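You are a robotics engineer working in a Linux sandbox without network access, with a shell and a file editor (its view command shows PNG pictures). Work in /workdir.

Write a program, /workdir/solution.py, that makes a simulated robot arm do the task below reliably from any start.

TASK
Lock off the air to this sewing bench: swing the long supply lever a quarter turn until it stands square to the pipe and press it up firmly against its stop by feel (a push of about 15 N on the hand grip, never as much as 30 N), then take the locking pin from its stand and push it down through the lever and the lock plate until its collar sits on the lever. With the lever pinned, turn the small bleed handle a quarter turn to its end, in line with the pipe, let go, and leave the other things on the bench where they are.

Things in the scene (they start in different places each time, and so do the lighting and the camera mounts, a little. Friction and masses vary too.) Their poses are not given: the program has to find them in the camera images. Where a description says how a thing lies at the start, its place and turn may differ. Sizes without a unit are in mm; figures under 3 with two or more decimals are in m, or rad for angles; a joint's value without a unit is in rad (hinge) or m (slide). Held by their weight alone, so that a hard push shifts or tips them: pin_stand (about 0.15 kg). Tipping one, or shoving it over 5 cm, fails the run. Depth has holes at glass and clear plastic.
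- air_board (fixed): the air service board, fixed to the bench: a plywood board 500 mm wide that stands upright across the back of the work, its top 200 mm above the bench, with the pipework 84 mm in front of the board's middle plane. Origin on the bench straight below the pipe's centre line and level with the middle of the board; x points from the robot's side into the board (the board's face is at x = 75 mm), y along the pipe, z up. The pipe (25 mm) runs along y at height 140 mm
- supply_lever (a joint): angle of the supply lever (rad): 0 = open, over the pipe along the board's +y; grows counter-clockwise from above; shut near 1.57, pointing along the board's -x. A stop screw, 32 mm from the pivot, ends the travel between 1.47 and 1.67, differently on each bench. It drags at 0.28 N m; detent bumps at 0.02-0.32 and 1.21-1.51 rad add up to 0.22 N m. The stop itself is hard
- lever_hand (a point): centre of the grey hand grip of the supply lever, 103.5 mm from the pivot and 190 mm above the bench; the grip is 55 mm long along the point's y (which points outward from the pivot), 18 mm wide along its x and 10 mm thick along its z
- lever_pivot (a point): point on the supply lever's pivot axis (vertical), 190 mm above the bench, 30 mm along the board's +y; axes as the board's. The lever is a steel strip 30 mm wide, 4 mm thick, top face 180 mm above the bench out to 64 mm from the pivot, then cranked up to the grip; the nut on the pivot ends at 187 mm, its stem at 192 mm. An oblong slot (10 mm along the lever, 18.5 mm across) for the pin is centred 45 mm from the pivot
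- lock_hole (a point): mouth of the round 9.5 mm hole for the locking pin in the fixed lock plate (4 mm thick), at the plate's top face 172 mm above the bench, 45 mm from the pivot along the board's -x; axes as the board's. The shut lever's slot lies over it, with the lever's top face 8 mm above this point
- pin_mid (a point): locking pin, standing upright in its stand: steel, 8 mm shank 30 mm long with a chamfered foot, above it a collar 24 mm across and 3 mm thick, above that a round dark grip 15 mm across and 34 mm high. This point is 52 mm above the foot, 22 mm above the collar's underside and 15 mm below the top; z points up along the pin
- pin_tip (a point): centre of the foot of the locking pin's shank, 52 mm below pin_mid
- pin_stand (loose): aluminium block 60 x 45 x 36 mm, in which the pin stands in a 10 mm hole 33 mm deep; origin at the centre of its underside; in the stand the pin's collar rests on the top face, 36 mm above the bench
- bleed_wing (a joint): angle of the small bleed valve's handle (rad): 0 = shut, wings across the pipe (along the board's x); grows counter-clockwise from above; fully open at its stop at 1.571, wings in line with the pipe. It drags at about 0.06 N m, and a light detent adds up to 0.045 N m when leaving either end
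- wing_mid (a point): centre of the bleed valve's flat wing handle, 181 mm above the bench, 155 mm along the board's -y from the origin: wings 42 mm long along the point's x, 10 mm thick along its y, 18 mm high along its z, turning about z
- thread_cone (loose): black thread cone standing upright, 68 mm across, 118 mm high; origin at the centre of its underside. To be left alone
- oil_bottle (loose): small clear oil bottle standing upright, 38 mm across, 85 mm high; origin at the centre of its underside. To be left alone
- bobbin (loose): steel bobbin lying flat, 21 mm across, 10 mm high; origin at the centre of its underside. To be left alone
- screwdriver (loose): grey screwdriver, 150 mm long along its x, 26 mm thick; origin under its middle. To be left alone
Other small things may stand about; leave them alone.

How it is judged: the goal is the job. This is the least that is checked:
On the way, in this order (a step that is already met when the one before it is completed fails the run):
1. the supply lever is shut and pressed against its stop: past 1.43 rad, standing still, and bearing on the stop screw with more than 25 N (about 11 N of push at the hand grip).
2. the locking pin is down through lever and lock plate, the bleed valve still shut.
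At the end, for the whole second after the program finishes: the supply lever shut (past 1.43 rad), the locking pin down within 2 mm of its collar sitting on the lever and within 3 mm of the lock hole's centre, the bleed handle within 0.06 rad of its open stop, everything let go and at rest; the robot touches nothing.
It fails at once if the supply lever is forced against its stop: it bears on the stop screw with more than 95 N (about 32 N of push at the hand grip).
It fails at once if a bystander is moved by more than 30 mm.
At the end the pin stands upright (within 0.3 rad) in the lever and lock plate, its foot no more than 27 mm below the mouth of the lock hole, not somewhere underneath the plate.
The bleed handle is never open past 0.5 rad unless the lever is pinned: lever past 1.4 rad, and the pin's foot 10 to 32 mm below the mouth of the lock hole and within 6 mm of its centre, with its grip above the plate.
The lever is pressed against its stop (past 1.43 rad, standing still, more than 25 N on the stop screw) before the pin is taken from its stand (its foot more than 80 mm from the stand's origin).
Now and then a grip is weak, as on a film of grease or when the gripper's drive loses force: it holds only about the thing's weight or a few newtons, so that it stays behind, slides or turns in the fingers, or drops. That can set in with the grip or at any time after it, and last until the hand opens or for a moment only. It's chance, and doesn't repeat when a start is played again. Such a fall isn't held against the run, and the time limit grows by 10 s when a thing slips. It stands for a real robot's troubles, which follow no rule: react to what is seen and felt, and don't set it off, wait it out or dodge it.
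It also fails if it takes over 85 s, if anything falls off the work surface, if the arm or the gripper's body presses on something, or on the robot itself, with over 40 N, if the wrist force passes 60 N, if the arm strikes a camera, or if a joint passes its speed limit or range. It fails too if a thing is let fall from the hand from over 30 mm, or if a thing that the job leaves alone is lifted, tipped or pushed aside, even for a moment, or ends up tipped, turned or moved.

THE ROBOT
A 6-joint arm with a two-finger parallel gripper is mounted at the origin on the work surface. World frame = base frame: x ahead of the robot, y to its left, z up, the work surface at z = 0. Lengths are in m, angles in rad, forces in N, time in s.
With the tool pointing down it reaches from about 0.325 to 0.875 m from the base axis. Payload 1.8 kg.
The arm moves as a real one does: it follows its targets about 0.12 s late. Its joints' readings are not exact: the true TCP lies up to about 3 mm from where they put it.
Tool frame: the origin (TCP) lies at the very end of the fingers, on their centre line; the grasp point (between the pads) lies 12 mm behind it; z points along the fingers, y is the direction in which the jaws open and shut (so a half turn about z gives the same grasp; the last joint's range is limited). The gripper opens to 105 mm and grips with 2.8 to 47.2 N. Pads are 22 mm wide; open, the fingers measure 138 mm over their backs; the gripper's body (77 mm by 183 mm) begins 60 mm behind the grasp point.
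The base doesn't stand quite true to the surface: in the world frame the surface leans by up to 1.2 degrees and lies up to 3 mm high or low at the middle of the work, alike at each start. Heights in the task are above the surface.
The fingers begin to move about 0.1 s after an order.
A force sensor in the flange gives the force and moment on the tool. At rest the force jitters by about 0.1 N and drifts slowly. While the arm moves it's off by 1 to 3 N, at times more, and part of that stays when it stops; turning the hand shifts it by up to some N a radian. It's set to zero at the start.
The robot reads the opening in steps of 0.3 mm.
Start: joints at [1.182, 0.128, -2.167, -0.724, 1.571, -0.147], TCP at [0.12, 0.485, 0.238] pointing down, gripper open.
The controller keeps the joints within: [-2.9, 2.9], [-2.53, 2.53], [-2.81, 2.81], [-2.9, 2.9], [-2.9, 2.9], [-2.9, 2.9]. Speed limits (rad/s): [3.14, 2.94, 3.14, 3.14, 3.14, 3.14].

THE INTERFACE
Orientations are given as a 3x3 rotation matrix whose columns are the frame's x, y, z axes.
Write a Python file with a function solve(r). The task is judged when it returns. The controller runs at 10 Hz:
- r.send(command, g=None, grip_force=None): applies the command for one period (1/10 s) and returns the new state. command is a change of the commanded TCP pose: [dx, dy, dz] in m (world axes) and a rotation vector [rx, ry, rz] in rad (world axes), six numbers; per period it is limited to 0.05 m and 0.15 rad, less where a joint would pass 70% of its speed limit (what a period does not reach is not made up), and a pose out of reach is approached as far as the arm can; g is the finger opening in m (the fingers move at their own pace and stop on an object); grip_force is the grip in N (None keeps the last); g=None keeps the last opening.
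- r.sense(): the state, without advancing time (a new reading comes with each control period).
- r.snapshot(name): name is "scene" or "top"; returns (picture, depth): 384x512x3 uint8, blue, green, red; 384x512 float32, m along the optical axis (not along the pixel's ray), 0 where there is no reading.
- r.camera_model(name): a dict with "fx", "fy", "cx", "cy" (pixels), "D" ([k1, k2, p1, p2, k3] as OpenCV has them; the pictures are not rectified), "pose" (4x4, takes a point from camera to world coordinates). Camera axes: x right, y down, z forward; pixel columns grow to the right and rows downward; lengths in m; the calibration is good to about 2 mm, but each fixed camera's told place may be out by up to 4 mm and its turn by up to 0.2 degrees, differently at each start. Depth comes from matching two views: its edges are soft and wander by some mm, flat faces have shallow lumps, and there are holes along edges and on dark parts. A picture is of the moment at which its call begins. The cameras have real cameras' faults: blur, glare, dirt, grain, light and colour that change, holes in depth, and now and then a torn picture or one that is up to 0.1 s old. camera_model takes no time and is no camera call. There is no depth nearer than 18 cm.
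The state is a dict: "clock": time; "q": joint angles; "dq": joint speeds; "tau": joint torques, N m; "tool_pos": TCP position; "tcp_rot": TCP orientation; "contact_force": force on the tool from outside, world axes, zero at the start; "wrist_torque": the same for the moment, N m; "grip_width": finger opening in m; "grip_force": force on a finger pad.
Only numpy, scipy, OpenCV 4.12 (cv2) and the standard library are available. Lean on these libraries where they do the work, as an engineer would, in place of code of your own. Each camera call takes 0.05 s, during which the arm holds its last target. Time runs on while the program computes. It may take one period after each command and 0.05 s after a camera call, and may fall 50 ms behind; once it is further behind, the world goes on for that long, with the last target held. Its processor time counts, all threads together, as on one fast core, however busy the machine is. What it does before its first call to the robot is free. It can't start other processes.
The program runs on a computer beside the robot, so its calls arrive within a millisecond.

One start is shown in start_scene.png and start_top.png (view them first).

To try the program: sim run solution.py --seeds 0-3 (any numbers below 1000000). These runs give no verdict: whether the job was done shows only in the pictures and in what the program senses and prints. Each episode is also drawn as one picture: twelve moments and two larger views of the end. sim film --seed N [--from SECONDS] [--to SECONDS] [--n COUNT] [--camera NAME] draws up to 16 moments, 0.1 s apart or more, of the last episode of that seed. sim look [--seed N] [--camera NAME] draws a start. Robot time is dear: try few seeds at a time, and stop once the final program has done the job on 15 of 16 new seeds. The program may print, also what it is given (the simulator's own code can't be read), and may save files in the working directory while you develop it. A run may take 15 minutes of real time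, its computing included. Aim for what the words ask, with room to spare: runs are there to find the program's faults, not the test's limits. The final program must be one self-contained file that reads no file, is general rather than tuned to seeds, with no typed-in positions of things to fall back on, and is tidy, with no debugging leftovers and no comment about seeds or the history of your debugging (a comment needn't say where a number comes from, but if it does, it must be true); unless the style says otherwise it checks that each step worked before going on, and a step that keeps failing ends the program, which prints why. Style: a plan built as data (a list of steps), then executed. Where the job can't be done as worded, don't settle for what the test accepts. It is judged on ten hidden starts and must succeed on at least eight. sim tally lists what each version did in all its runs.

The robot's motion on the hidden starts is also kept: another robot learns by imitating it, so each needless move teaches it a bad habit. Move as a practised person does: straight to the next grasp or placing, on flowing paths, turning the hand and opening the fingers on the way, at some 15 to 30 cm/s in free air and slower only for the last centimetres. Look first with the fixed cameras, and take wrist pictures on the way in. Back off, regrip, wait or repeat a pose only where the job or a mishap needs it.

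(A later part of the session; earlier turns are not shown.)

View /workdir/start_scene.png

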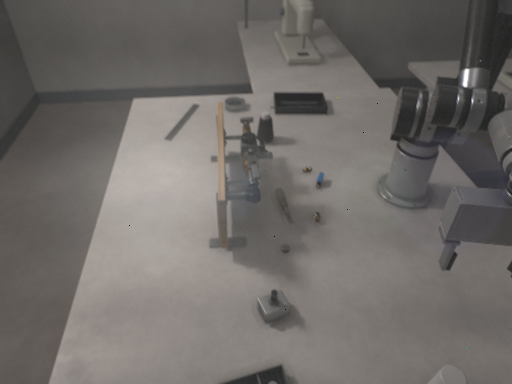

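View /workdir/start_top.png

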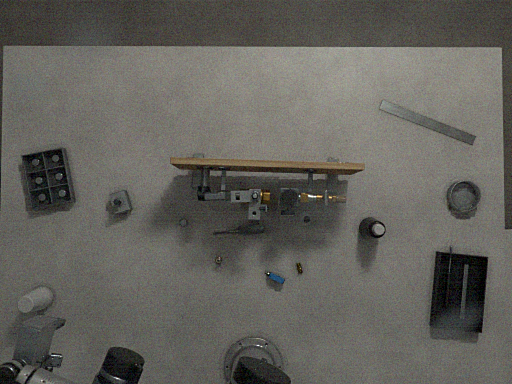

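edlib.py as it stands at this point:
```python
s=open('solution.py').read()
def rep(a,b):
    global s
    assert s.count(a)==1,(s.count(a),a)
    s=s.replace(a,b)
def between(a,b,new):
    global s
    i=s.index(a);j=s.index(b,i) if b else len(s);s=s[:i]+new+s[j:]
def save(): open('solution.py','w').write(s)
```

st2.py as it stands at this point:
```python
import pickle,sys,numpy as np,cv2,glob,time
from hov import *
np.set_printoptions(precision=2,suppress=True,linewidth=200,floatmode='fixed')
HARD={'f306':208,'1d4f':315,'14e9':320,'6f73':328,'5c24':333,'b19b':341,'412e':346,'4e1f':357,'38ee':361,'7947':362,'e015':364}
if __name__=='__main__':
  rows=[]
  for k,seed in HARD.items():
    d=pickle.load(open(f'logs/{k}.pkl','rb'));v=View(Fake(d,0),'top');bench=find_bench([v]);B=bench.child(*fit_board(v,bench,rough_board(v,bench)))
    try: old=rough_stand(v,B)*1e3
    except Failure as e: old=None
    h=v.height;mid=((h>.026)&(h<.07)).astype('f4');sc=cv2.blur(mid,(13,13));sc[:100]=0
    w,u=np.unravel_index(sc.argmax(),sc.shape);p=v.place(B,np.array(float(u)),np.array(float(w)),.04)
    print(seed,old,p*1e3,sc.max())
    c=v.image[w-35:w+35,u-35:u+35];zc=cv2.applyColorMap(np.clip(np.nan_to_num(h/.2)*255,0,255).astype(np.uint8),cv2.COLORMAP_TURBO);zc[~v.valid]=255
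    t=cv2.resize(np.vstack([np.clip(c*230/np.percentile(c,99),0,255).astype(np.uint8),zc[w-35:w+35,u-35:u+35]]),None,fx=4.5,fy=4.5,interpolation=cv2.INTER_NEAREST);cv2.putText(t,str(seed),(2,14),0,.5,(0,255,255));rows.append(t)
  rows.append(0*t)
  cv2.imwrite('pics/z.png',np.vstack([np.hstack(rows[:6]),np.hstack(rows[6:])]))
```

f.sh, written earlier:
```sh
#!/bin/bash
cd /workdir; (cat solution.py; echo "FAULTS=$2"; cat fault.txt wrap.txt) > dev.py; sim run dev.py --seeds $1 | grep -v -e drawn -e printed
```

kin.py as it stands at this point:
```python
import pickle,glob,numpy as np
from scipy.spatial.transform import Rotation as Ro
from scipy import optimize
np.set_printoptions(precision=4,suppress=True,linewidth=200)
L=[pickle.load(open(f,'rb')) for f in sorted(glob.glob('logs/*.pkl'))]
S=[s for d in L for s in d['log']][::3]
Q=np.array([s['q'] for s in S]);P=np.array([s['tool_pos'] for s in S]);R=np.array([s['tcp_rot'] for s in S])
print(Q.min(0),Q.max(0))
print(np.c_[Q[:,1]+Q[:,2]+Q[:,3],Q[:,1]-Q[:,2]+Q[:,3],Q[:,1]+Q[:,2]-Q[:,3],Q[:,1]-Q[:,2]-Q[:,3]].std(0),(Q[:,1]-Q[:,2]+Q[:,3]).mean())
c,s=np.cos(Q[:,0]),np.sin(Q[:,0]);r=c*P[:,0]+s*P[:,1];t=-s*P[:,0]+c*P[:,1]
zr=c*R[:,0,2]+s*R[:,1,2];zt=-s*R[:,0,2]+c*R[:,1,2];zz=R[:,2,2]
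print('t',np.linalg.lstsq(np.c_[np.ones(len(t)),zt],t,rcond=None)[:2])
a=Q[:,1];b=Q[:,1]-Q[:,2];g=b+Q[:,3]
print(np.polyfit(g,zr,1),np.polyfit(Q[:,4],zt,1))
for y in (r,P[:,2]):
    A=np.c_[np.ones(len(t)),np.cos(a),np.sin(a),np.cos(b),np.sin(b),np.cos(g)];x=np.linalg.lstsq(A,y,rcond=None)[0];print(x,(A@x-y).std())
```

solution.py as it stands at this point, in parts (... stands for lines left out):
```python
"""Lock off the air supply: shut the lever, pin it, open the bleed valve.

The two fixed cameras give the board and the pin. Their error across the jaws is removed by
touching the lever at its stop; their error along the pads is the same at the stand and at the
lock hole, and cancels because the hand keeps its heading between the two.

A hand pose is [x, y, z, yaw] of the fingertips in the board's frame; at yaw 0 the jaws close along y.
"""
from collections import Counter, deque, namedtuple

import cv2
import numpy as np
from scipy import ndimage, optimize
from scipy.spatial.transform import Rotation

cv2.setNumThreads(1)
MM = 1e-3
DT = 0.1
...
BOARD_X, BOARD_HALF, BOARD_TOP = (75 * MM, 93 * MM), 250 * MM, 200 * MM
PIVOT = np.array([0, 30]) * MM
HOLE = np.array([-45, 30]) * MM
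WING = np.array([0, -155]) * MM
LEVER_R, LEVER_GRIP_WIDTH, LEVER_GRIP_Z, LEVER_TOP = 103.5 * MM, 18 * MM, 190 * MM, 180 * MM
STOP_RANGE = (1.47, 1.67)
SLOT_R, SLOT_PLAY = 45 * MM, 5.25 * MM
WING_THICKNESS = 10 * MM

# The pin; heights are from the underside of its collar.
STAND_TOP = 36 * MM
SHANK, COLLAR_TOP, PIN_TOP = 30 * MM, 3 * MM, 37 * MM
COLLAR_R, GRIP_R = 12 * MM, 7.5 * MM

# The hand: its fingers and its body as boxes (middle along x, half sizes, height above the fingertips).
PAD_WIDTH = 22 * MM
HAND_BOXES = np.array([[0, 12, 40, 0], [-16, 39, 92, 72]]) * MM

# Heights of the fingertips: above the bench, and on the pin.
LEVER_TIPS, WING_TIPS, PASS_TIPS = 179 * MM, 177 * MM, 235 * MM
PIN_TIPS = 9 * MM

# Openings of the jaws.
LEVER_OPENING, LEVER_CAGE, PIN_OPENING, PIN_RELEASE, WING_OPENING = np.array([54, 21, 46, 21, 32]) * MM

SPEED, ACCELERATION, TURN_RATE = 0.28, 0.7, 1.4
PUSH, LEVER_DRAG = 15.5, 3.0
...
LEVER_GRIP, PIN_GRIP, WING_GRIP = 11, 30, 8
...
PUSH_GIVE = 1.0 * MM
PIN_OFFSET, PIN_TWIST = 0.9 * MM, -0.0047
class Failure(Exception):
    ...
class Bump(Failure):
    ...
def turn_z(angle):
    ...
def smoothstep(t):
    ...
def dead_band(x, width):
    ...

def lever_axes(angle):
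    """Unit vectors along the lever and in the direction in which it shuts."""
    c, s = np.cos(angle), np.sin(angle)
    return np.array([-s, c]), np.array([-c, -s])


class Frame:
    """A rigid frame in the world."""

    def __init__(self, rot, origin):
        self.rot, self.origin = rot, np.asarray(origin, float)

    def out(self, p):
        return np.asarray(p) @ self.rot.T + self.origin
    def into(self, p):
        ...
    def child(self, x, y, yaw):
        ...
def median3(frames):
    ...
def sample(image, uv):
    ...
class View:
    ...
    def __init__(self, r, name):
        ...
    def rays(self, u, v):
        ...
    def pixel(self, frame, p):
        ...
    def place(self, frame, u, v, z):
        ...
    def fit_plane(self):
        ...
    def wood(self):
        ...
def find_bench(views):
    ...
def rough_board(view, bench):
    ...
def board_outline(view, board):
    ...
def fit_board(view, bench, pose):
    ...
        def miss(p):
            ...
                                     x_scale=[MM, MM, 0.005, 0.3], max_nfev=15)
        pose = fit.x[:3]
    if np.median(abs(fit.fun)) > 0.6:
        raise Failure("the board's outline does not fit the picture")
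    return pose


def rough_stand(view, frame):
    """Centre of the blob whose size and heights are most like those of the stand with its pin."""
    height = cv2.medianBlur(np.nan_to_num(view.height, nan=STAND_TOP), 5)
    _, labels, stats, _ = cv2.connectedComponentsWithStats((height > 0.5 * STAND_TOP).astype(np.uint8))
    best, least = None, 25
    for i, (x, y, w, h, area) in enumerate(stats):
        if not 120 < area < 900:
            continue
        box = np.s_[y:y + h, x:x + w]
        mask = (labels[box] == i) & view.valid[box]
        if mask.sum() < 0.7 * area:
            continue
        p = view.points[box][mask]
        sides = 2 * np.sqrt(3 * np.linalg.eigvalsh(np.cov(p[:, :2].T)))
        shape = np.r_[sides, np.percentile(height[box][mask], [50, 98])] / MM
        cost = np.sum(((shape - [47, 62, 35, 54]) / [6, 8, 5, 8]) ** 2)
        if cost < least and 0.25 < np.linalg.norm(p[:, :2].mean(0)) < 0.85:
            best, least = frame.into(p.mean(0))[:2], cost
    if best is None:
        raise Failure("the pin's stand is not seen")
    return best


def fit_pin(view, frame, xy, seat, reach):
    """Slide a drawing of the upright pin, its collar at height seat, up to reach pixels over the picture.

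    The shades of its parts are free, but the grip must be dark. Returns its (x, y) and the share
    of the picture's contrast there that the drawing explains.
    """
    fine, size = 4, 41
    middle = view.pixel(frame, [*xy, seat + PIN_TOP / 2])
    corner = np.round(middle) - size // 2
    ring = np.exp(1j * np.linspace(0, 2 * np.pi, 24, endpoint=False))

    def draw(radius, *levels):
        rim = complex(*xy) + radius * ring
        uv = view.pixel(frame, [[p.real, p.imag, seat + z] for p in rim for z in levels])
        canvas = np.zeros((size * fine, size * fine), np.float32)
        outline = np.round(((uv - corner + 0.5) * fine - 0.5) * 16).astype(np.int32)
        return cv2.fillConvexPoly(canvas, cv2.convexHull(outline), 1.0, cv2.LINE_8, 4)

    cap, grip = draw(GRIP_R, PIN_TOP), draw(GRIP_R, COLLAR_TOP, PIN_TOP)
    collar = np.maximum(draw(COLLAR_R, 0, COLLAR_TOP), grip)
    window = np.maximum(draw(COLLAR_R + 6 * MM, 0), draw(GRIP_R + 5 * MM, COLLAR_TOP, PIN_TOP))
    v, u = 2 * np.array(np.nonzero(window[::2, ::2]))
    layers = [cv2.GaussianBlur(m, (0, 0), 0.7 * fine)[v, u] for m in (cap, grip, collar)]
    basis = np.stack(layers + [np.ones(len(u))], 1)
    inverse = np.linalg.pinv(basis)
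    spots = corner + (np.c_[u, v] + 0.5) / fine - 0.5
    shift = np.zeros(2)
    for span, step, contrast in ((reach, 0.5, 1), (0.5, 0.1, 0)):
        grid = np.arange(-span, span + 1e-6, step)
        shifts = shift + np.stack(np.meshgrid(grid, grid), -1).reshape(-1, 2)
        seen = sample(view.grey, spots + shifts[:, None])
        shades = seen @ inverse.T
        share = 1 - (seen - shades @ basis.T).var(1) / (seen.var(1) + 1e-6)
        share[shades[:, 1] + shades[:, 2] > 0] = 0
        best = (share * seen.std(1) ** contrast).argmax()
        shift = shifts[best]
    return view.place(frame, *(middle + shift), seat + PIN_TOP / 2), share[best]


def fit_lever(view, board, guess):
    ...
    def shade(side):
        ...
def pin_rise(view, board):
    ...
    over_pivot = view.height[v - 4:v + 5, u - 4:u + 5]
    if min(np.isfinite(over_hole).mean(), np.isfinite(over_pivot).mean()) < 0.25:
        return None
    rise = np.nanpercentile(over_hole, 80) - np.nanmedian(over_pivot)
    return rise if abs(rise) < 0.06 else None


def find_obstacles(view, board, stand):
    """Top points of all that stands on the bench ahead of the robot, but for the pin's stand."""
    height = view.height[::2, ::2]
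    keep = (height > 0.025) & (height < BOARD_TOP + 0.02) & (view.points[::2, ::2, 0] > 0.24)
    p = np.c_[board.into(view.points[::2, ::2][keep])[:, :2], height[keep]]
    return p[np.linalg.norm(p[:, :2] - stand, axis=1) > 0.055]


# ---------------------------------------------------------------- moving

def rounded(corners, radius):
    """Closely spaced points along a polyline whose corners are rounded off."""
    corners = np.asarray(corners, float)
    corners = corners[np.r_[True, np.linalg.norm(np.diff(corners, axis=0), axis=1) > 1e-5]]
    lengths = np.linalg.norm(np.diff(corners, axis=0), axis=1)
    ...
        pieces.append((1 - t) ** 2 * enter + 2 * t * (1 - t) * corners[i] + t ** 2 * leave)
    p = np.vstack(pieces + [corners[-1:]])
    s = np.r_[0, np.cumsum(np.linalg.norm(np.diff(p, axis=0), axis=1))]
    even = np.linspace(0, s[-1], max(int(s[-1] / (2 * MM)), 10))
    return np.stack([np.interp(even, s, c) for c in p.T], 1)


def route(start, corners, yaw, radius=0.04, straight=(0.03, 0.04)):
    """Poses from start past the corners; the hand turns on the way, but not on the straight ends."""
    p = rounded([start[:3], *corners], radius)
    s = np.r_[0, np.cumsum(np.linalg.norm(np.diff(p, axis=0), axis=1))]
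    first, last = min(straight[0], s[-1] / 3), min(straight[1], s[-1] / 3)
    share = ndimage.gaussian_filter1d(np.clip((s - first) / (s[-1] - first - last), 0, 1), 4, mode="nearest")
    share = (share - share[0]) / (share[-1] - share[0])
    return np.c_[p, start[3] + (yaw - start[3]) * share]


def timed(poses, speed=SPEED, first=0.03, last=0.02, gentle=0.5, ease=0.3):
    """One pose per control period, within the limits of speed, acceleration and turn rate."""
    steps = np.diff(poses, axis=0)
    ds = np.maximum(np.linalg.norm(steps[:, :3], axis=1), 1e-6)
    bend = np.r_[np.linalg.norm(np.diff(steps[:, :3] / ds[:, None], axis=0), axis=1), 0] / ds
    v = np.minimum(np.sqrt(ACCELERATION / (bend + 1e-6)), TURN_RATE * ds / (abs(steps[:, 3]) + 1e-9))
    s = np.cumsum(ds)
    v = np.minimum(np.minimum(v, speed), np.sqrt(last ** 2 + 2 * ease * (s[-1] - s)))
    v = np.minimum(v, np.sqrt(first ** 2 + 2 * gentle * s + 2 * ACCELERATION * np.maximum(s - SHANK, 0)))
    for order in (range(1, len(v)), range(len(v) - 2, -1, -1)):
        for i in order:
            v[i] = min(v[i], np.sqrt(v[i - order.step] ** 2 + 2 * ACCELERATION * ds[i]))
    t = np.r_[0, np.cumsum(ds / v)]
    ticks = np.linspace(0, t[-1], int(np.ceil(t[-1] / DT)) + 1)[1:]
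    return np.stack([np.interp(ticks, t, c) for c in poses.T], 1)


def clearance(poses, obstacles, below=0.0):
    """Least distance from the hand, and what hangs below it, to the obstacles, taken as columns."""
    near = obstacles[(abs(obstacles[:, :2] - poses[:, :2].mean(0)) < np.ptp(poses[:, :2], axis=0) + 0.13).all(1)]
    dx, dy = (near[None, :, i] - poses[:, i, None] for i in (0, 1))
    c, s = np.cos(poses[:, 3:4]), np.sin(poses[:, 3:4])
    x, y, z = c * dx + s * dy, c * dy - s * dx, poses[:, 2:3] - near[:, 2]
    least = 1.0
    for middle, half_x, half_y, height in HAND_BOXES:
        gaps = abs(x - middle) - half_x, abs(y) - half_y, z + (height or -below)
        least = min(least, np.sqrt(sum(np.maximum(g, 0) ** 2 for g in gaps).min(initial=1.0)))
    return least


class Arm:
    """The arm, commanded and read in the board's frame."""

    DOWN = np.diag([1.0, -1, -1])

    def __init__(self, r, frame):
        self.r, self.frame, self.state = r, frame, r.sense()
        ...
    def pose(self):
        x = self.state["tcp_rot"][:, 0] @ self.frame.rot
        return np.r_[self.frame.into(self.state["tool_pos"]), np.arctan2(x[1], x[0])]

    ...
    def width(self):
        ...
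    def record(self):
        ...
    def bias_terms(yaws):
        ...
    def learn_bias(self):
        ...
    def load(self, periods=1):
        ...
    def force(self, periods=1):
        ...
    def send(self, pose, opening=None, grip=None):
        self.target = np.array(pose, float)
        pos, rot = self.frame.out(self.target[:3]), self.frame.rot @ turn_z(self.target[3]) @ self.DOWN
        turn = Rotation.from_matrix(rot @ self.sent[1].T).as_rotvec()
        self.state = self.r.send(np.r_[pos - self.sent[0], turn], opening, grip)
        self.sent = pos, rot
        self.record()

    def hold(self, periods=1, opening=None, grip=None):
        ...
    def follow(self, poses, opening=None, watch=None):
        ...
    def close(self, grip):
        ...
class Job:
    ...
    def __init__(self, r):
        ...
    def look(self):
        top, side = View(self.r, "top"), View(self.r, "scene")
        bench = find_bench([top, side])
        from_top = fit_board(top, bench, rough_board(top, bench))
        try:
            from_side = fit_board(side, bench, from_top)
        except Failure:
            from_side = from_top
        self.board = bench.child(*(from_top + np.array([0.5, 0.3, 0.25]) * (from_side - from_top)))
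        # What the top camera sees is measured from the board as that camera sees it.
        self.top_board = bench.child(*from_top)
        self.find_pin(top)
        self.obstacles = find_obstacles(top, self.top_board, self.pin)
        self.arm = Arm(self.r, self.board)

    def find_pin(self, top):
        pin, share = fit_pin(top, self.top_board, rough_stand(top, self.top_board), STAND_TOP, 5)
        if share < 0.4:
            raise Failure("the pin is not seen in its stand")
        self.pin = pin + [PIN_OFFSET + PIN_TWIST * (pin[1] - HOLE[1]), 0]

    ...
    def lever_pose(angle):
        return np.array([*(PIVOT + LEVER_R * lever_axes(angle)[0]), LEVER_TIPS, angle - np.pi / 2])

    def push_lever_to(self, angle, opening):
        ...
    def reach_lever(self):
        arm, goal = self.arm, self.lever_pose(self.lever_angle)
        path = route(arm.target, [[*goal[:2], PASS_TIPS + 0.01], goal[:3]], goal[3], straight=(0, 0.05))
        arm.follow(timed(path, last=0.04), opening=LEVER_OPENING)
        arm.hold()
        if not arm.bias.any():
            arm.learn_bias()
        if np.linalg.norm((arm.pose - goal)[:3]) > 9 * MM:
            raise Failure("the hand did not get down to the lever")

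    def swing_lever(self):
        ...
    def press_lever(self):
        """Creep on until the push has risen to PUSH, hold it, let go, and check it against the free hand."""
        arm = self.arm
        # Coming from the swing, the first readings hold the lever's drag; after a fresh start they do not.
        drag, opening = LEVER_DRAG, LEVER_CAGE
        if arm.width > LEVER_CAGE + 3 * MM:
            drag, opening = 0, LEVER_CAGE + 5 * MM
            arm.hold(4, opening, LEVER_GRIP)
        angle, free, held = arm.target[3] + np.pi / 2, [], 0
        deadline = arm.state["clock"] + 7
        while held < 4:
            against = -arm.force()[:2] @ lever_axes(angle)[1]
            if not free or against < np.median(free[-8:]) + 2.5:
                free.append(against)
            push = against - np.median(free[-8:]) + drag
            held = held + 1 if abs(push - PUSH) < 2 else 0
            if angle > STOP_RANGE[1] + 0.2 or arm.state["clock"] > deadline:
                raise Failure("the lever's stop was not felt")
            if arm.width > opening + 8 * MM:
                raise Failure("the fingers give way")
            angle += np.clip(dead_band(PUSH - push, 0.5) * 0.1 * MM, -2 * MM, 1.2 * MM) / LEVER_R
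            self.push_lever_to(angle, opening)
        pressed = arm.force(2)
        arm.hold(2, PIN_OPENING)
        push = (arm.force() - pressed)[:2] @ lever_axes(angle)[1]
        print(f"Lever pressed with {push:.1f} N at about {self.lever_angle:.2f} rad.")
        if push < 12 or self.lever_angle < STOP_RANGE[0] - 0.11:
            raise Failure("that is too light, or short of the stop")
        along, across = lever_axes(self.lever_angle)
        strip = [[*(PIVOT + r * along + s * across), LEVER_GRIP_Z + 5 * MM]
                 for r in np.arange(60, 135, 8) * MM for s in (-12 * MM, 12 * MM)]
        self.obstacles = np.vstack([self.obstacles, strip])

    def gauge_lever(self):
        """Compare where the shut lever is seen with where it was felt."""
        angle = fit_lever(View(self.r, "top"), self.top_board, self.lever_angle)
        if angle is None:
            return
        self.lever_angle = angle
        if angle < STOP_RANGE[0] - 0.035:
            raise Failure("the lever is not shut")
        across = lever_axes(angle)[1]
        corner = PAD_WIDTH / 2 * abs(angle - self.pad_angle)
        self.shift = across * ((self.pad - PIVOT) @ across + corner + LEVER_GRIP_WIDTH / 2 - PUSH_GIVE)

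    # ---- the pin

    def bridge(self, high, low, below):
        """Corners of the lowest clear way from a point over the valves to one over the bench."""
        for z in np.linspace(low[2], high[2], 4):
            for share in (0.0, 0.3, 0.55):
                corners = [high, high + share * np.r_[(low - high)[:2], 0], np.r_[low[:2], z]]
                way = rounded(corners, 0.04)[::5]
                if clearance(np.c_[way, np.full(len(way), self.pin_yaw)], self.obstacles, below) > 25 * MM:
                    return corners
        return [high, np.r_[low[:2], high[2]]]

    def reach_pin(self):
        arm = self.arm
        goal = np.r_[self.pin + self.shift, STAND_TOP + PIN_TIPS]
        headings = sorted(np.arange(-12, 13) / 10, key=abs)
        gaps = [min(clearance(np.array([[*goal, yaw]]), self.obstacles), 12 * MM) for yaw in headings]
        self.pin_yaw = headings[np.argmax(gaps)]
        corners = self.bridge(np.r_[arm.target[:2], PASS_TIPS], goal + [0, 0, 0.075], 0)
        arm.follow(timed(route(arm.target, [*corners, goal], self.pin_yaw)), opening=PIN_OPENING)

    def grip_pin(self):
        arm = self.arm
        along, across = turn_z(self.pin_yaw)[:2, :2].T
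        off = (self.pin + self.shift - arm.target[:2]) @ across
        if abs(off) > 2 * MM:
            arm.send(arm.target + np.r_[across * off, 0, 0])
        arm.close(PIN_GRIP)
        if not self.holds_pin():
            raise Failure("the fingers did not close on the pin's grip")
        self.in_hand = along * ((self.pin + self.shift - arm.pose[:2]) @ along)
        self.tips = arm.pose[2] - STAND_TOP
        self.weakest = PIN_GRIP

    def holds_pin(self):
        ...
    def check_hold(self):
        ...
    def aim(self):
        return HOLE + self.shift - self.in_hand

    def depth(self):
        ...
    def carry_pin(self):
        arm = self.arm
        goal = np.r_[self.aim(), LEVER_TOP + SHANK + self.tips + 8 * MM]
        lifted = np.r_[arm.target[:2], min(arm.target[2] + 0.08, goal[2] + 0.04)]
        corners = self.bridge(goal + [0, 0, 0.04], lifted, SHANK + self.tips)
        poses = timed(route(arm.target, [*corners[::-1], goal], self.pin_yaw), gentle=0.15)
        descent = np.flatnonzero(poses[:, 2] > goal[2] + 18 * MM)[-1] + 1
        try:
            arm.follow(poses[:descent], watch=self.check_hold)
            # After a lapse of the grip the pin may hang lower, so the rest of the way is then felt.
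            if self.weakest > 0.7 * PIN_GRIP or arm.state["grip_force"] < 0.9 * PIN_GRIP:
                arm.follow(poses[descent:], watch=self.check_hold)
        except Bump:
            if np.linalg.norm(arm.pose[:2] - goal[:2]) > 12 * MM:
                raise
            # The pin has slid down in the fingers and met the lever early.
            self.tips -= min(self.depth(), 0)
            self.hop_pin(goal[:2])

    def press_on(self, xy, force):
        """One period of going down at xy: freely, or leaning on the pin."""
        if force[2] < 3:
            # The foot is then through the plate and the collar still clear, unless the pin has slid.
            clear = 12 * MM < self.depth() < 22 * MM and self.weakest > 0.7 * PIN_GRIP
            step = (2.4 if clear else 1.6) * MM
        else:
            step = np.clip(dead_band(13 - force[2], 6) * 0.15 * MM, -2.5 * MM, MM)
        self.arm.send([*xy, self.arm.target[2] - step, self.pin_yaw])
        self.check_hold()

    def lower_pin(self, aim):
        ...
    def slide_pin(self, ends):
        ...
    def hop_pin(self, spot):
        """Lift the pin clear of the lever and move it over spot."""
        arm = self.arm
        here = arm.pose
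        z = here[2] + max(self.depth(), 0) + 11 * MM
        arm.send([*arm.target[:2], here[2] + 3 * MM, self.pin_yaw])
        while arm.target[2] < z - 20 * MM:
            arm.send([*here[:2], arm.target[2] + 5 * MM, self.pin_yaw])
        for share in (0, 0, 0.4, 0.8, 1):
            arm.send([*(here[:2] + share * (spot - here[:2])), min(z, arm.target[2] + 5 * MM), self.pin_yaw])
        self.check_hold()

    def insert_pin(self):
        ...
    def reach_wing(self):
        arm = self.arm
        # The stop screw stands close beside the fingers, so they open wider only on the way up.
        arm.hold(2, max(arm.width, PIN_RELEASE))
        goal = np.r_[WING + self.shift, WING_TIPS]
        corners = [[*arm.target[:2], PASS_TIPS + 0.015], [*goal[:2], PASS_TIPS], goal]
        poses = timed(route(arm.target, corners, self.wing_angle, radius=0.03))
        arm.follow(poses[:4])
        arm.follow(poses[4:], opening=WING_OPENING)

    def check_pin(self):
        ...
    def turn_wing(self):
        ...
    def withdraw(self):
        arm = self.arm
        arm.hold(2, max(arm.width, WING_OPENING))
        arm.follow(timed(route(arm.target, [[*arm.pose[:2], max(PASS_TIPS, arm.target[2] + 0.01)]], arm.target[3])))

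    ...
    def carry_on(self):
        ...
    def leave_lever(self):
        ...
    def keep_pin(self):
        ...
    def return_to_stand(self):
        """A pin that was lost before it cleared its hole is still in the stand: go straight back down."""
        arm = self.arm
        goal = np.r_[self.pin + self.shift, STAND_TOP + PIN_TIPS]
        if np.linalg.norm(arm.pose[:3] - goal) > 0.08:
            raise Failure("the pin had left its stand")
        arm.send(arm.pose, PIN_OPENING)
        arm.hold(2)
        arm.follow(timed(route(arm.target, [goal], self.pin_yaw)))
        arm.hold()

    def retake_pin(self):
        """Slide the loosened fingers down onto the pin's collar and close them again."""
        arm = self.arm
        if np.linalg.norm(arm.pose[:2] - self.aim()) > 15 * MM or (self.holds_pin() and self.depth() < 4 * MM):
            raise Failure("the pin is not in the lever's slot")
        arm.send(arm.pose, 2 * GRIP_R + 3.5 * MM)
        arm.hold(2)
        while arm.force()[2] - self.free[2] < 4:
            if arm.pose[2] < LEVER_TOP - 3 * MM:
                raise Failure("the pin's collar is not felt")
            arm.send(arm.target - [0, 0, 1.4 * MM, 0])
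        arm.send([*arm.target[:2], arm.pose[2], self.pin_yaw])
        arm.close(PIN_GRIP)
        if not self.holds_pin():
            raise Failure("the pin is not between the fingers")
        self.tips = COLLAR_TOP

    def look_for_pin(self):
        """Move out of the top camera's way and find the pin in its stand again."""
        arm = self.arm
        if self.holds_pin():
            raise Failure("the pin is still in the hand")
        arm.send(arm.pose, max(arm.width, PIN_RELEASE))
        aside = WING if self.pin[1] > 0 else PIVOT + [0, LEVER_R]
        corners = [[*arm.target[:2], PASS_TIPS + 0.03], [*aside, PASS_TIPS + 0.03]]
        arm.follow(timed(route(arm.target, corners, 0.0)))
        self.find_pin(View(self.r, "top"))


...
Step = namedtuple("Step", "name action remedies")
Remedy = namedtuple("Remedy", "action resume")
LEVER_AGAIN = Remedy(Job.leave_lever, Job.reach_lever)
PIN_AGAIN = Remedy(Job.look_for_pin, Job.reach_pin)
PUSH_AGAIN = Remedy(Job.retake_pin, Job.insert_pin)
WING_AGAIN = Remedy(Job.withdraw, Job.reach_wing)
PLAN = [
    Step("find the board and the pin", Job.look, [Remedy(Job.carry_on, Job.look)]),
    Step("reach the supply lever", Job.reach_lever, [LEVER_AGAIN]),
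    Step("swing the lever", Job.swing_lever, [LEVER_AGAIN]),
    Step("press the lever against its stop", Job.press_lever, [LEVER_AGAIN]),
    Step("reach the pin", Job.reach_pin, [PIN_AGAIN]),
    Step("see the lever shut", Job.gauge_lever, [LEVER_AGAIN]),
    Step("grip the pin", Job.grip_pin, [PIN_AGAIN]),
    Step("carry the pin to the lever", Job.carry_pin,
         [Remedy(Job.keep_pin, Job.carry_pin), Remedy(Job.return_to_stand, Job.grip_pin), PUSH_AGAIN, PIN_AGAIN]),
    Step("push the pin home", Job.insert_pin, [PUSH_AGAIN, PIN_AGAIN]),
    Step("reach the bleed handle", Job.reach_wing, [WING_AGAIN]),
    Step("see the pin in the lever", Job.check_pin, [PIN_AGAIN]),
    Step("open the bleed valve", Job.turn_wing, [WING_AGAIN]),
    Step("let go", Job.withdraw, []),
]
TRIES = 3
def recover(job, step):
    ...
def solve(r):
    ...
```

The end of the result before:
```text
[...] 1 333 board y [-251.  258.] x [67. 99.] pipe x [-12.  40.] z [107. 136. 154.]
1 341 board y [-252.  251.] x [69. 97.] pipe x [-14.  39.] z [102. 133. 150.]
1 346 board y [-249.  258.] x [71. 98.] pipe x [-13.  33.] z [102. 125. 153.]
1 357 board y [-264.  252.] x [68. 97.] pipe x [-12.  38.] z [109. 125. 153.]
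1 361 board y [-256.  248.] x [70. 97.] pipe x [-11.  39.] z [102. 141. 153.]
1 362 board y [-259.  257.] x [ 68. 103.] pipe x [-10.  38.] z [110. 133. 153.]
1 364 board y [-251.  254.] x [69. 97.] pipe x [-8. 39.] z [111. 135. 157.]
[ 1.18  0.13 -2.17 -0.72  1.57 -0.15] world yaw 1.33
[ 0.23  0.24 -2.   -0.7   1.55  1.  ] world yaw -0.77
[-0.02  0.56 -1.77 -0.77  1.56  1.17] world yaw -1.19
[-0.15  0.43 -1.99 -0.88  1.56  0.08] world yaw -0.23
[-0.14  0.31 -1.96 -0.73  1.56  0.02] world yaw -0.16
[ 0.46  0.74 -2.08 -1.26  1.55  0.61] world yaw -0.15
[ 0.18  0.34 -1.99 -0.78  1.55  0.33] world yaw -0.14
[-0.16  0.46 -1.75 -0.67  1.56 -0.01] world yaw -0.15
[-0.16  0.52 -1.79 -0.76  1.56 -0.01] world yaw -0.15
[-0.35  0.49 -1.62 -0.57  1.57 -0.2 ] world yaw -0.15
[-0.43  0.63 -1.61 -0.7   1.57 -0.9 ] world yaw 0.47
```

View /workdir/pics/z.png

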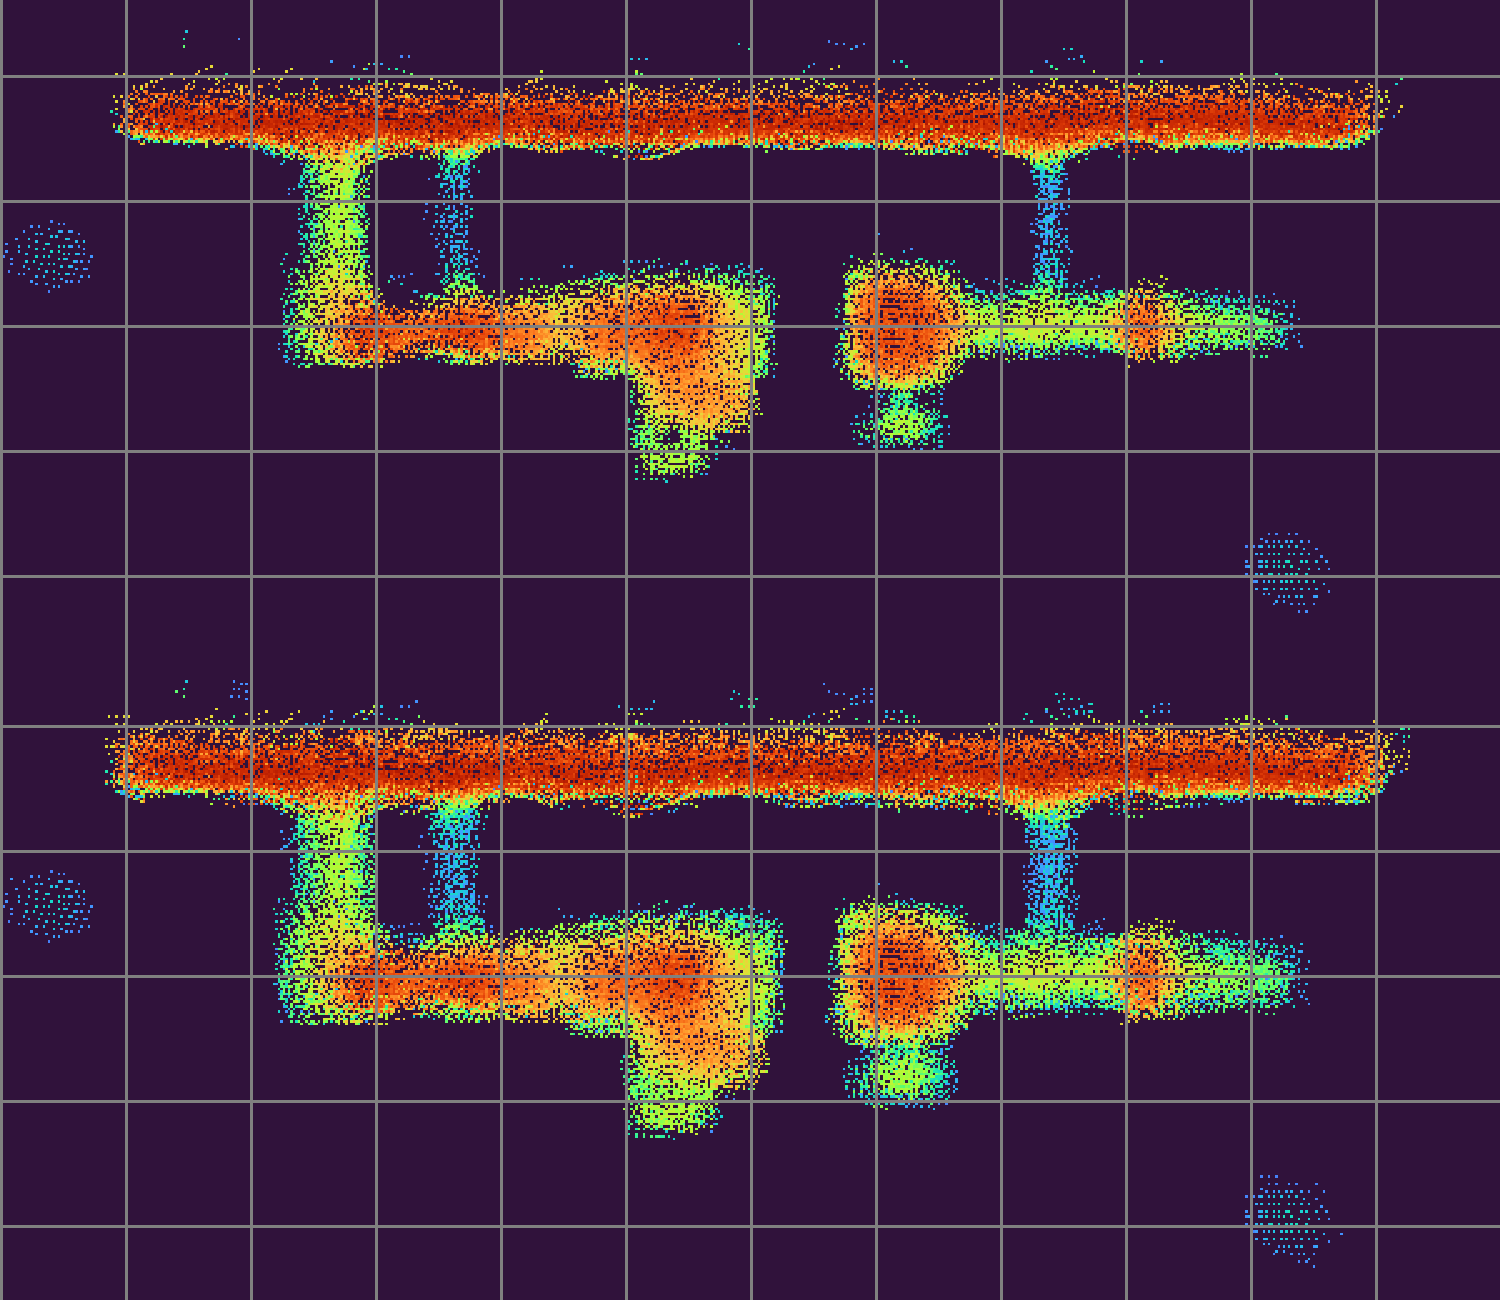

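```bash
cd /workdir && cp solution.py solution_v16.py && cat > e11.py <<'EOF'
from edlib import *
between('The two fixed cameras give','"""\nfrom collections','''The two fixed cameras give the board and the pin. Their error along the pipe is removed by touching
the lever at its stop; their error across it is the same at the stand and at the lock hole, and
cancels when the hand has the same heading at both. What is left is found by feel.

A hand pose is [x, y, z, yaw, lean] of the fingertips in the board's frame. At yaw 0 the jaws close
along y; lean tips the top of the hand back about the jaws' axis, to get past the pipework.
''')
between('# The hand: its fingers','# Heights of the fingertips','''# The hand: fingers, body and bracket as boxes (from, to) along x, y and up from the fingertips.
PAD_WIDTH = 22 * MM
HAND_BOXES = np.array([[(-12, 12), (-40, 40), (0, 72)],
                       [(-23, 23), (-92, 92), (72, 175)],
                       [(-56, -23), (-25, 25), (60, 105)]]) * MM

''')
between('def rough_stand','def fit_pin','''def rough_stands(view, frame):
    """Places within reach where a patch as big as the stand lies at about its height, best first."""
    level = (view.height > STAND_TOP - 10 * MM) & (view.height < STAND_TOP + PIN_TOP)
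    score = cv2.GaussianBlur(cv2.blur(level.astype(np.float32), (11, 11)), (0, 0), 2)
    v, u = np.nonzero((score > 0.55) & (score == cv2.dilate(score, np.ones((21, 21)))))
    order = np.argsort(-score[v, u])
    places = view.place(frame, u[order].astype(float), v[order].astype(float), STAND_TOP + 5 * MM)
    return [p for p in places if 0.25 < np.linalg.norm(frame.out([*p, 0])) < 0.85][:3]


''')
between('def find_obstacles','# ---------------------------------------------------------------- moving','''class Relief:
    """The heights of all that stands on the bench but for the pin's stand, on a grid in the board's frame."""

    CELL, CORNER, SHAPE = 3 * MM, np.array([-0.6, -0.75]), (300, 500)
    HAND = np.vstack([np.stack(np.meshgrid(*(np.linspace(a, b, int((b - a) / (13 * MM)) + 2) for a, b in box)), -1)
                      .reshape(-1, 3) for box in HAND_BOXES])

    def __init__(self, view, board, pin):
        self.heights, self.grown = np.zeros(self.SHAPE, np.float32), {}
        seen = np.nan_to_num(view.height)
        # Holes beside something low are clear plastic, and as high as its cap.
        beside = cv2.dilate(seen, np.ones((11, 11)))
        seen = np.where(~view.valid & (beside < 0.1), beside, seen)
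        v, u = np.nonzero((seen > 0.025) & (seen < BOARD_TOP + 0.02))
        xy = view.place(board, u.astype(float), v.astype(float), seen[v, u, None])
        keep = (np.linalg.norm(xy - pin, axis=1) > 42 * MM) | (seen[v, u] > STAND_TOP + PIN_TOP + 5 * MM)
        keep &= board.out(np.c_[xy, np.zeros(len(xy))])[:, 0] > 0.24
        # Depth rounds edges off, so each point counts as high as its neighbours.
        self.add(xy[keep], np.minimum(cv2.dilate(seen, np.ones((5, 5)))[v, u][keep], BOARD_TOP))
        self.add(np.array([[x, y] for x in BOARD_X for y in np.linspace(-BOARD_HALF, BOARD_HALF, 170)]), BOARD_TOP)

    def cells(self, xy):
        index = np.clip(np.rint((xy - self.CORNER) / self.CELL).astype(int), 0, np.array(self.SHAPE) - 1)
        return index[..., 0], index[..., 1]

    def add(self, xy, height):
        np.maximum.at(self.heights, self.cells(xy), np.float32(height))
        self.grown.clear()

    def clears(self, poses, margin, hanging=0.0):
        """For each pose, whether the hand and what hangs below it stay margin away from everything."""
        if margin not in self.grown:
            size = 2 * round(margin / self.CELL) + 1
            self.grown[margin] = cv2.dilate(self.heights, cv2.getStructuringElement(cv2.MORPH_ELLIPSE, (size, size)))
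        rot, tips = hand_frame(poses)
        points = np.concatenate([self.HAND @ rot.transpose(0, 2, 1) + tips[:, None],
                                 poses[:, None, :3] - [0, 0, hanging]], axis=1)
        return (points[..., 2] > self.grown[margin][self.cells(points[..., :2])] + margin).all(1)


''')
rep('''class Frame:
''','''def hand_frame(pose):
    """The hand's turn from upright and its TCP; it leans so that the pads' lowest edge stays at the pose."""
    rot = Rotation.from_euler("ZY", pose[..., 3:] * [1, -1]).as_matrix()
    yaw, lift = pose[..., 3:4], PAD_WIDTH / 2 * np.sin(pose[..., 4:])
    return rot, pose[..., :3] + lift * np.concatenate([np.cos(yaw), np.sin(yaw), np.ones_like(yaw)], -1)


class Frame:
''')
between('def route(','def timed','''def route(start, corners, turn, radius=0.04, straight=(0.03, 0.04)):
    """Poses from start past the corners; the hand goes to turn = (yaw, lean), but not on the straight ends."""
    p = rounded([start[:3], *corners], radius)
    s = np.r_[0, np.cumsum(np.linalg.norm(np.diff(p, axis=0), axis=1))]
    first, last = np.multiply(straight, min(1, 0.75 * s[-1] / sum(straight)))
    share = ndimage.gaussian_filter1d(np.clip((s - first) / (s[-1] - first - last), 0, 1), 4, mode="nearest")
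    share = (share - share[0]) / (share[-1] - share[0])
    return np.c_[p, start[3:] + np.outer(share, turn - start[3:])]


''')
rep('''    v = np.minimum(np.sqrt(ACCELERATION / (bend + 1e-6)), TURN_RATE * ds / (abs(steps[:, 3]) + 1e-9))
''','''    turn = np.linalg.norm(steps[:, 3:], axis=1)
    v = np.minimum(np.sqrt(ACCELERATION / (bend + 1e-6)), TURN_RATE * ds / (turn + 1e-9))
''')
between('def clearance(','class Arm:','')
rep('''        return np.r_[self.frame.into(self.state["tool_pos"]), np.arctan2(x[1], x[0])]
''','''        pose = np.r_[self.frame.into(self.state["tool_pos"]), np.arctan2(x[1], x[0]), np.arcsin(x[2])]
        pose[:3] -= hand_frame(pose)[1] - pose[:3]
        return pose
''')
rep('''        self.target = np.array(pose, float)
        pos, rot = self.frame.out(self.target[:3]), self.frame.rot @ turn_z(self.target[3]) @ self.DOWN
''','''        """One period toward pose; the parts of it that are left off stay as they were."""
        self.target = np.r_[pose, self.target[len(pose):]]
        rot, tips = hand_frame(self.target)
        pos, rot = self.frame.out(tips), self.frame.rot @ rot @ self.DOWN
''')
rep("self.obstacles = find_obstacles(top, self.top_board, self.pin)","self.relief = Relief(top, self.top_board, self.pin)")
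rep('''        pin, share = fit_pin(top, self.top_board, rough_stand(top, self.top_board), STAND_TOP, 5)
''','''        fits = [fit_pin(top, self.top_board, place) for place in rough_stands(top, self.top_board)]
        pin, share = max(fits, key=lambda fit: fit[1], default=(None, 0))
''')
rep('''def fit_pin(view, frame, xy, seat, reach):
    """Slide a drawing of the upright pin, its collar at height seat, up to reach pixels over the picture.
''','''def fit_pin(view, frame, xy, reach=5):
    """Slide a drawing of the pin in its stand at xy up to reach pixels over the picture.
''')
import edlib
edlib.s=edlib.s.replace('seat + ','STAND_TOP + ')
rep("LEVER_TIPS, angle - np.pi / 2])","LEVER_TIPS, angle - np.pi / 2, 0])")
rep("goal[:3]], goal[3], straight","goal[:3]], goal[3:], straight")
between("        strip = [[*(PIVOT","\n    def gauge_lever",'''        strip = [PIVOT + r * along + s * across for r in np.arange(60, 135, 3) * MM for s in (-12 * MM, 0, 12 * MM)]
        self.relief.add(np.array(strip), LEVER_GRIP_Z + 5 * MM)
''')
between("    def bridge(","        arm.close(PIN_GRIP)",'''    def choose_grasp(self):
        """The pose at the pin with the least turn and lean that leaves the hand room."""
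        place = np.r_[self.pin + self.shift, STAND_TOP + PIN_TIPS]
        turns = [(yaw / 10, lean / 10) for yaw in range(-15, 16) for lean in range(7)]
        poses = np.array([[*place, *turn] for turn in sorted(turns, key=lambda t: abs(t[0]) + 3.1 * t[1])])
        for margin in np.array([15, 12, 9, 6]) * MM:
            for batch in np.array_split(poses, 14):
                fits = self.relief.clears(batch, margin)
                if fits.any():
                    return batch[fits.argmax()]
        raise Failure("there is no room for the hand at the pin")

    def way_down(self, start, top, end, hanging=0.0):
        """The lowest clear way from start, over the valves, up to height top and down to end, near the bench."""
        high, span = np.r_[start[:2], top], np.r_[(end - start)[:2], 0]
        for z in np.linspace(min(end[2] + 0.08, top), top, 4):
            for share in (0.0, 0.3, 0.55):
                poses = route(start, [high, high + share * span, [*end[:2], z], end[:3]], end[3:])
                left = np.linalg.norm(poses[:, :2] - start[:2], axis=1) > 25 * MM
                arrived = np.linalg.norm((poses - end) * [1, 1, 0, 0.1, 0.1], axis=1) < 3 * MM
                if self.relief.clears(poses[left & ~arrived][::6], 21 * MM, hanging).all():
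                    return poses
        return route(start, [high, [*end[:2], top], end[:3]], end[3:], straight=(0.03, abs(top - end[2] - 0.025)))

    def reach_pin(self):
        arm = self.arm
        self.grasp = self.choose_grasp()
        arm.follow(timed(self.way_down(arm.target, max(PASS_TIPS, arm.target[2]), self.grasp)), opening=PIN_OPENING)

    def grip_pin(self):
        arm, pin = self.arm, self.pin + self.shift
        if np.linalg.norm(pin - arm.target[:2]) > 2 * MM:
            arm.send(pin)
''')
rep("        self.in_hand = along * ((self.pin + self.shift - arm.pose[:2]) @ along)\n","        self.in_hand = (pin - arm.pose[:2]) @ turn_z(self.grasp[3])[:2, 0]\n")
rep("HOLE + self.shift - self.in_hand","HOLE + self.shift - [self.in_hand, 0]")
between("        goal = np.r_[self.aim(), LEVER_TOP + SHANK","        descent =",'''        goal = np.r_[self.aim(), LEVER_TOP + SHANK + self.tips + 8 * MM, 0, self.grasp[4]]
        poses = timed(self.way_down(goal, goal[2] + 0.04, arm.target, SHANK + self.tips)[::-1], gentle=0.15)
''')
rep("[*xy, self.arm.target[2] - step, self.pin_yaw]","[*xy, self.arm.target[2] - step]")
rep("here[2] + 3 * MM, self.pin_yaw]","here[2] + 3 * MM]")
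rep("arm.target[2] + 5 * MM, self.pin_yaw]","arm.target[2] + 5 * MM]")
rep("min(z, arm.target[2] + 5 * MM), self.pin_yaw]","min(z, arm.target[2] + 5 * MM)]")
rep("corners, self.wing_angle, radius","corners, (self.wing_angle, 0), radius")
rep('''        arm.follow(timed(route(arm.target, [[*arm.pose[:2], max(PASS_TIPS, arm.target[2] + 0.01)]], arm.target[3])))''','''        arm.follow(timed(route(arm.target, [[*arm.pose[:2], max(PASS_TIPS, arm.target[2] + 0.01)]], arm.target[3:])))''')
rep("route(arm.target, [goal], self.pin_yaw)","route(arm.target, [goal], self.grasp[3:])")
rep("            arm.send(arm.target - [0, 0, 1.4 * MM, 0])\n        arm.send([*arm.target[:2], arm.pose[2], self.pin_yaw])","            arm.send(arm.target[:3] - [0, 0, 1.4 * MM])\n        arm.send([*arm.target[:2], arm.pose[2]])")
rep("        arm.follow(timed(route(arm.target, corners, 0.0)))","        arm.follow(timed(route(arm.target, corners, (0, 0), straight=(max(PASS_TIPS - arm.target[2], 0), 0.01))))")
# stopping keeps the commanded turn
edlib.s=edlib.s.replace("arm.send(arm.pose, ","arm.send(arm.pose[:3], ")
save()
EOF
python3 e11.py; grep -n "pin_yaw\|obstacles\|send(self.pose\|arm.pose," solution.py; awk 'length>120{print FILENAME": "FNR}' solution.py
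cat > st4.py <<'EOF'
from st2 import *
import os,solution_v16 as old
class F(Fake):
    def sense(s): return s.d.get('state') or dict(tool_pos=np.array([.12,.485,.238]),tcp_rot=np.diag([1.,-1,-1]),contact_force=np.zeros(3),wrist_torque=np.zeros(3))
for f in sorted(glob.glob('logs/*.pkl'),key=os.path.getmtime):
    k=f[5:9];d=pickle.load(open(f,'rb'));j=Job(F(d,0));t0=time.process_time();j.look();t1=time.process_time()
    top=View(Fake(d,0),'top');c=[(p*1e3,fit_pin(top,j.top_board,p)) for p in rough_stands(top,j.top_board)]
    try: o=old.fit_pin(top,j.top_board,old.rough_stand(top,j.top_board),STAND_TOP,5)[0]*1e3
    except old.Failure:o=np.nan
    along,across=lever_axes(1.57);j.relief.add(np.array([PIVOT + r * along + s * across for r in np.arange(60, 135, 3) * MM for s in (-12 * MM, 0, 12 * MM)]),.195)
    t2=time.process_time();g=j.choose_grasp();t3=time.process_time();w=j.way_down(j.lever_pose(1.57),PASS_TIPS,g);t4=time.process_time()
    goal=np.r_[HOLE,.227,0,g[4]];w2=j.way_down(goal,.267,g,.039);t5=time.process_time()
    m=max([0]+[m for m in range(3,40,3) if j.relief.clears(g[None],m*MM)[0]])
    hi=lambda w:w[np.linalg.norm(w[:,:2]-g[:2],axis=1)<.003,2].max()*1e3
    print(k,HARD.get(k,'   '),'pin',(j.pin*1e3).round(),'vs old',c[0][1][0]*1e3-o,'rough off',(c[0][1][0]*1e3-c[0][0]).round(),'shares',[round(float(x[1][1]),2) for x in c],'turn',g[3:],'gap',m,'vert %d %d'%(hi(w),hi(w2)),'ms',np.diff([t0,t1,t2,t3,t4,t5])[[0,2,3,4]].round(3)*1e3)
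EOF
python3 st4.py
```

```text
491:                self.send(self.pose)
844:        self.arm.send(self.arm.pose, max(self.arm.width + 8 * MM, LEVER_OPENING))
7cdd     pin [-124.00  225.00] vs old [-0.29 -0.15] rough off [ 1.00 -1.00] shares [0.84, 0.3] turn [0.00 0.00] gap 39 vert 107 109 ms [103.00  15.00   3.00  14.00]
f292     pin [-193.00  206.00] vs old [-0.08  0.06] rough off [ 0.00 -4.00] shares [0.95, 0.34] turn [0.00 0.00] gap 39 vert 107 107 ms [224.00  13.00  16.00   2.00]
e84f     pin [-124.00  307.00] vs old [-0.02  0.68] rough off [1.00 0.00] shares [0.67, 0.44] turn [0.00 0.00] gap 39 vert 105 107 ms [236.00   2.00  16.00  15.00]
6841     pin [ -56.00 -429.00] vs old [-0.06 -0.59] rough off [2.00 0.00] shares [0.81, 0.2] turn [0.00 0.00] gap 39 vert 103 104 ms [224.00   2.00  15.00  15.00]
6fa5     pin [-242.00 -390.00] vs old [0.26 0.42] rough off [-1.00  1.00] shares [0.87, 0.25] turn [0.00 0.00] gap 39 vert 103 104 ms [236.00  14.00  15.00   2.00]
bc8d     pin [-147.00  148.00] vs old [0.19 0.48] rough off [ 2.00 -0.00] shares [0.75, 0.58, 0.35] turn [-0.20  0.00] gap 15 vert 212 245 ms [253.00   2.00  46.00  35.00]
db3d     pin [-400.00  382.00] vs old [ 0.17 -0.05] rough off [3.00 3.00] shares [0.94, 0.3] turn [0.00 0.00] gap 39 vert 105 103 ms [204.00   2.00  29.00   2.00]
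6aed     pin [-262.00  335.00] vs old [ 0.52 -0.38] rough off [-3.00 -2.00] shares [0.72, 0.57] turn [0.00 0.00] gap 39 vert 105 105 ms [236.00  12.00  16.00   3.00]
74ef     pin [ -75.00 -513.00] vs old [-0.53  0.27] rough off [ 4.00 -6.00] shares [0.92, 0.45] turn [0.00 0.00] gap 39 vert 103 103 ms [226.00   2.00  15.00  14.00]
0d1b     pin [-255.00 -315.00] vs old [-0.08  0.32] rough off [ 4.00 -1.00] shares [0.94, 0.32] turn [0.00 0.00] gap 27 vert 105 105 ms [222.00   2.00  12.00  13.00]
e063     pin [ -55.00 -408.00] vs old [ 0.05 -0.11] rough off [-5.00 -1.00] shares [0.78, 0.03] turn [0.00 0.00] gap 39 vert 103 105 ms [223.00   2.00  15.00   2.00]
138a     pin [  -5.00 -585.00] vs old [-0.11 -0.08] rough off [-4.00 -2.00] shares [0.8, 0.0, 0.38] turn [0.00 0.00] gap 39 vert 103 104 ms [257.00   2.00  15.00  16.00]
07e7     pin [ -78.00 -326.00] vs old [-0.01 -0.13] rough off [ 2.00 -4.00] shares [0.78, 0.38] turn [0.00 0.00] gap 39 vert 105 105 ms [221.00  14.00  16.00   1.00]
0b4b     pin [-116.00 -364.00] vs old [-0.07 -0.25] rough off [-0.00 -2.00] shares [0.96, 0.48] turn [0.00 0.00] gap 39 vert 104 105 ms [211.00  14.00  17.00   1.00]
e949     pin [-36.00 368.00] vs old [0.07 0.12] rough off [ 9.00 -0.00] shares [0.8, 0.5] turn [0.00 0.00] gap 39 vert 105 105 ms [218.00   2.00  16.00  13.00]
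e76e     pin [ -43.00 -242.00] vs old [ 0.07 -0.07] rough off [ 3.00 -0.00] shares [0.8, 0.29, 0.34] turn [0.20 0.00] gap 21 vert 105 109 ms [298.00   2.00  16.00  16.00]
c19d     pin [  56.00 -438.00] vs old [-0.14  0.34] rough off [ 0.00 -5.00] shares [0.95, 0.33, 0.28] turn [0.00 0.00] gap 39 vert 104 106 ms [260.00   2.00  30.00  16.00]
6e17     pin [-225.00 -372.00] vs old [-272.88  960.74] rough off [ -9.00 -16.00] shares [0.11, 0.83] turn [0.00 0.00] gap 39 vert 104 105 ms [224.00   2.00  16.00  15.00]
839b     pin [-140.00 -344.00] vs old [0.05 0.14] rough off [ 1.00 -2.00] shares [0.9, 0.26] turn [0.00 0.00] gap 39 vert 105 105 ms [233.00   2.00  16.00  13.00]
7af7     pin [ -31.00 -316.00] vs old [ 0.23 -0.66] rough off [ 4.00 -7.00] shares [0.94, 0.32] turn [0.00 0.00] gap 18 vert 105 107 ms [222.00   2.00  16.00  16.00]
41a1     pin [-258.00  351.00] vs old [ 0.27 -0.18] rough off [-5.00  3.00] shares [0.96, 0.21, 0.43] turn [0.00 0.00] gap 39 vert 105 105 ms [254.00   2.00  19.00  12.00]
0eea     pin [-83.00 355.00] vs old [-0.02 -0.05] rough off [-7.00  4.00] shares [0.94, 0.16] turn [0.00 0.00] gap 39 vert 105 105 ms [220.00   2.00  16.00  14.00]
b839     pin [-121.00  223.00] vs old [0.24 0.08] rough off [1.00 1.00] shares [0.91, 0.41] turn [0.00 0.00] gap 39 vert 107 109 ms [234.00  14.00  15.00   2.00]
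f306 208 pin [ 64.00 297.00] vs old [nan nan] rough off [2.00 6.00] shares [0.84, 0.38, 0.3] turn [-0.70  0.00] gap 15 vert 213 244 ms [233.00  14.00  64.00  50.00]
6f73 328 pin [-44.00 164.00] vs old [nan nan] rough off [11.00  1.00] shares [0.94, 0.08] turn [-0.10  0.10] gap 15 vert 212 244 ms [200.00   2.00  47.00  33.00]
5c24 333 pin [-48.00 204.00] vs old [nan nan] rough off [-3.00 -0.00] shares [0.94, 0.23, 0.41] turn [-0.20  0.00] gap 15 vert 178 244 ms [231.00  14.00  33.00  32.00]
14e9 320 pin [ 76.00 338.00] vs old [-0.11 -0.08] rough off [-0.00 -1.00] shares [0.85, 0.19] turn [-0.50  0.00] gap 18 vert 213 245 ms [219.00   2.00  78.00  63.00]
1d4f 315 pin [ 25.00 277.00] vs old [-0.07  0.01] rough off [1.00 1.00] shares [0.85, 0.12, 0.29] turn [-1.10  0.00] gap 15 vert 213 245 ms [227.00  15.00  63.00  49.00]
b19b 341 pin [ -94.00 -259.00] vs old [-0.02  0.30] rough off [ 3.00 -2.00] shares [0.96, 0.33] turn [0.00 0.00] gap 18 vert 105 107 ms [213.00   2.00  28.00   2.00]
412e 346 pin [   7.00 -288.00] vs old [-0.05  0.07] rough off [ 0.00 -3.00] shares [0.9, 0.53, 0.47] turn [1.00 0.00] gap 15 vert 141 153 ms [255.00  15.00  45.00  19.00]
Traceback (most recent call last):
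  File "/workdir/st4.py", line 11, in <module>
    t2=time.process_time();g=j.choose_grasp();t3=time.process_time();w=j.way_down(j.lever_pose(1.57),PASS_TIPS,g);t4=time.process_time()
                             ~~~~~~~~~~~~~~^^
  File "/workdir/solution.py", line 637, in choose_grasp
    raise Failure("there is no room for the hand at the pin")
solution.Failure: there is no room for the hand at the pin
```

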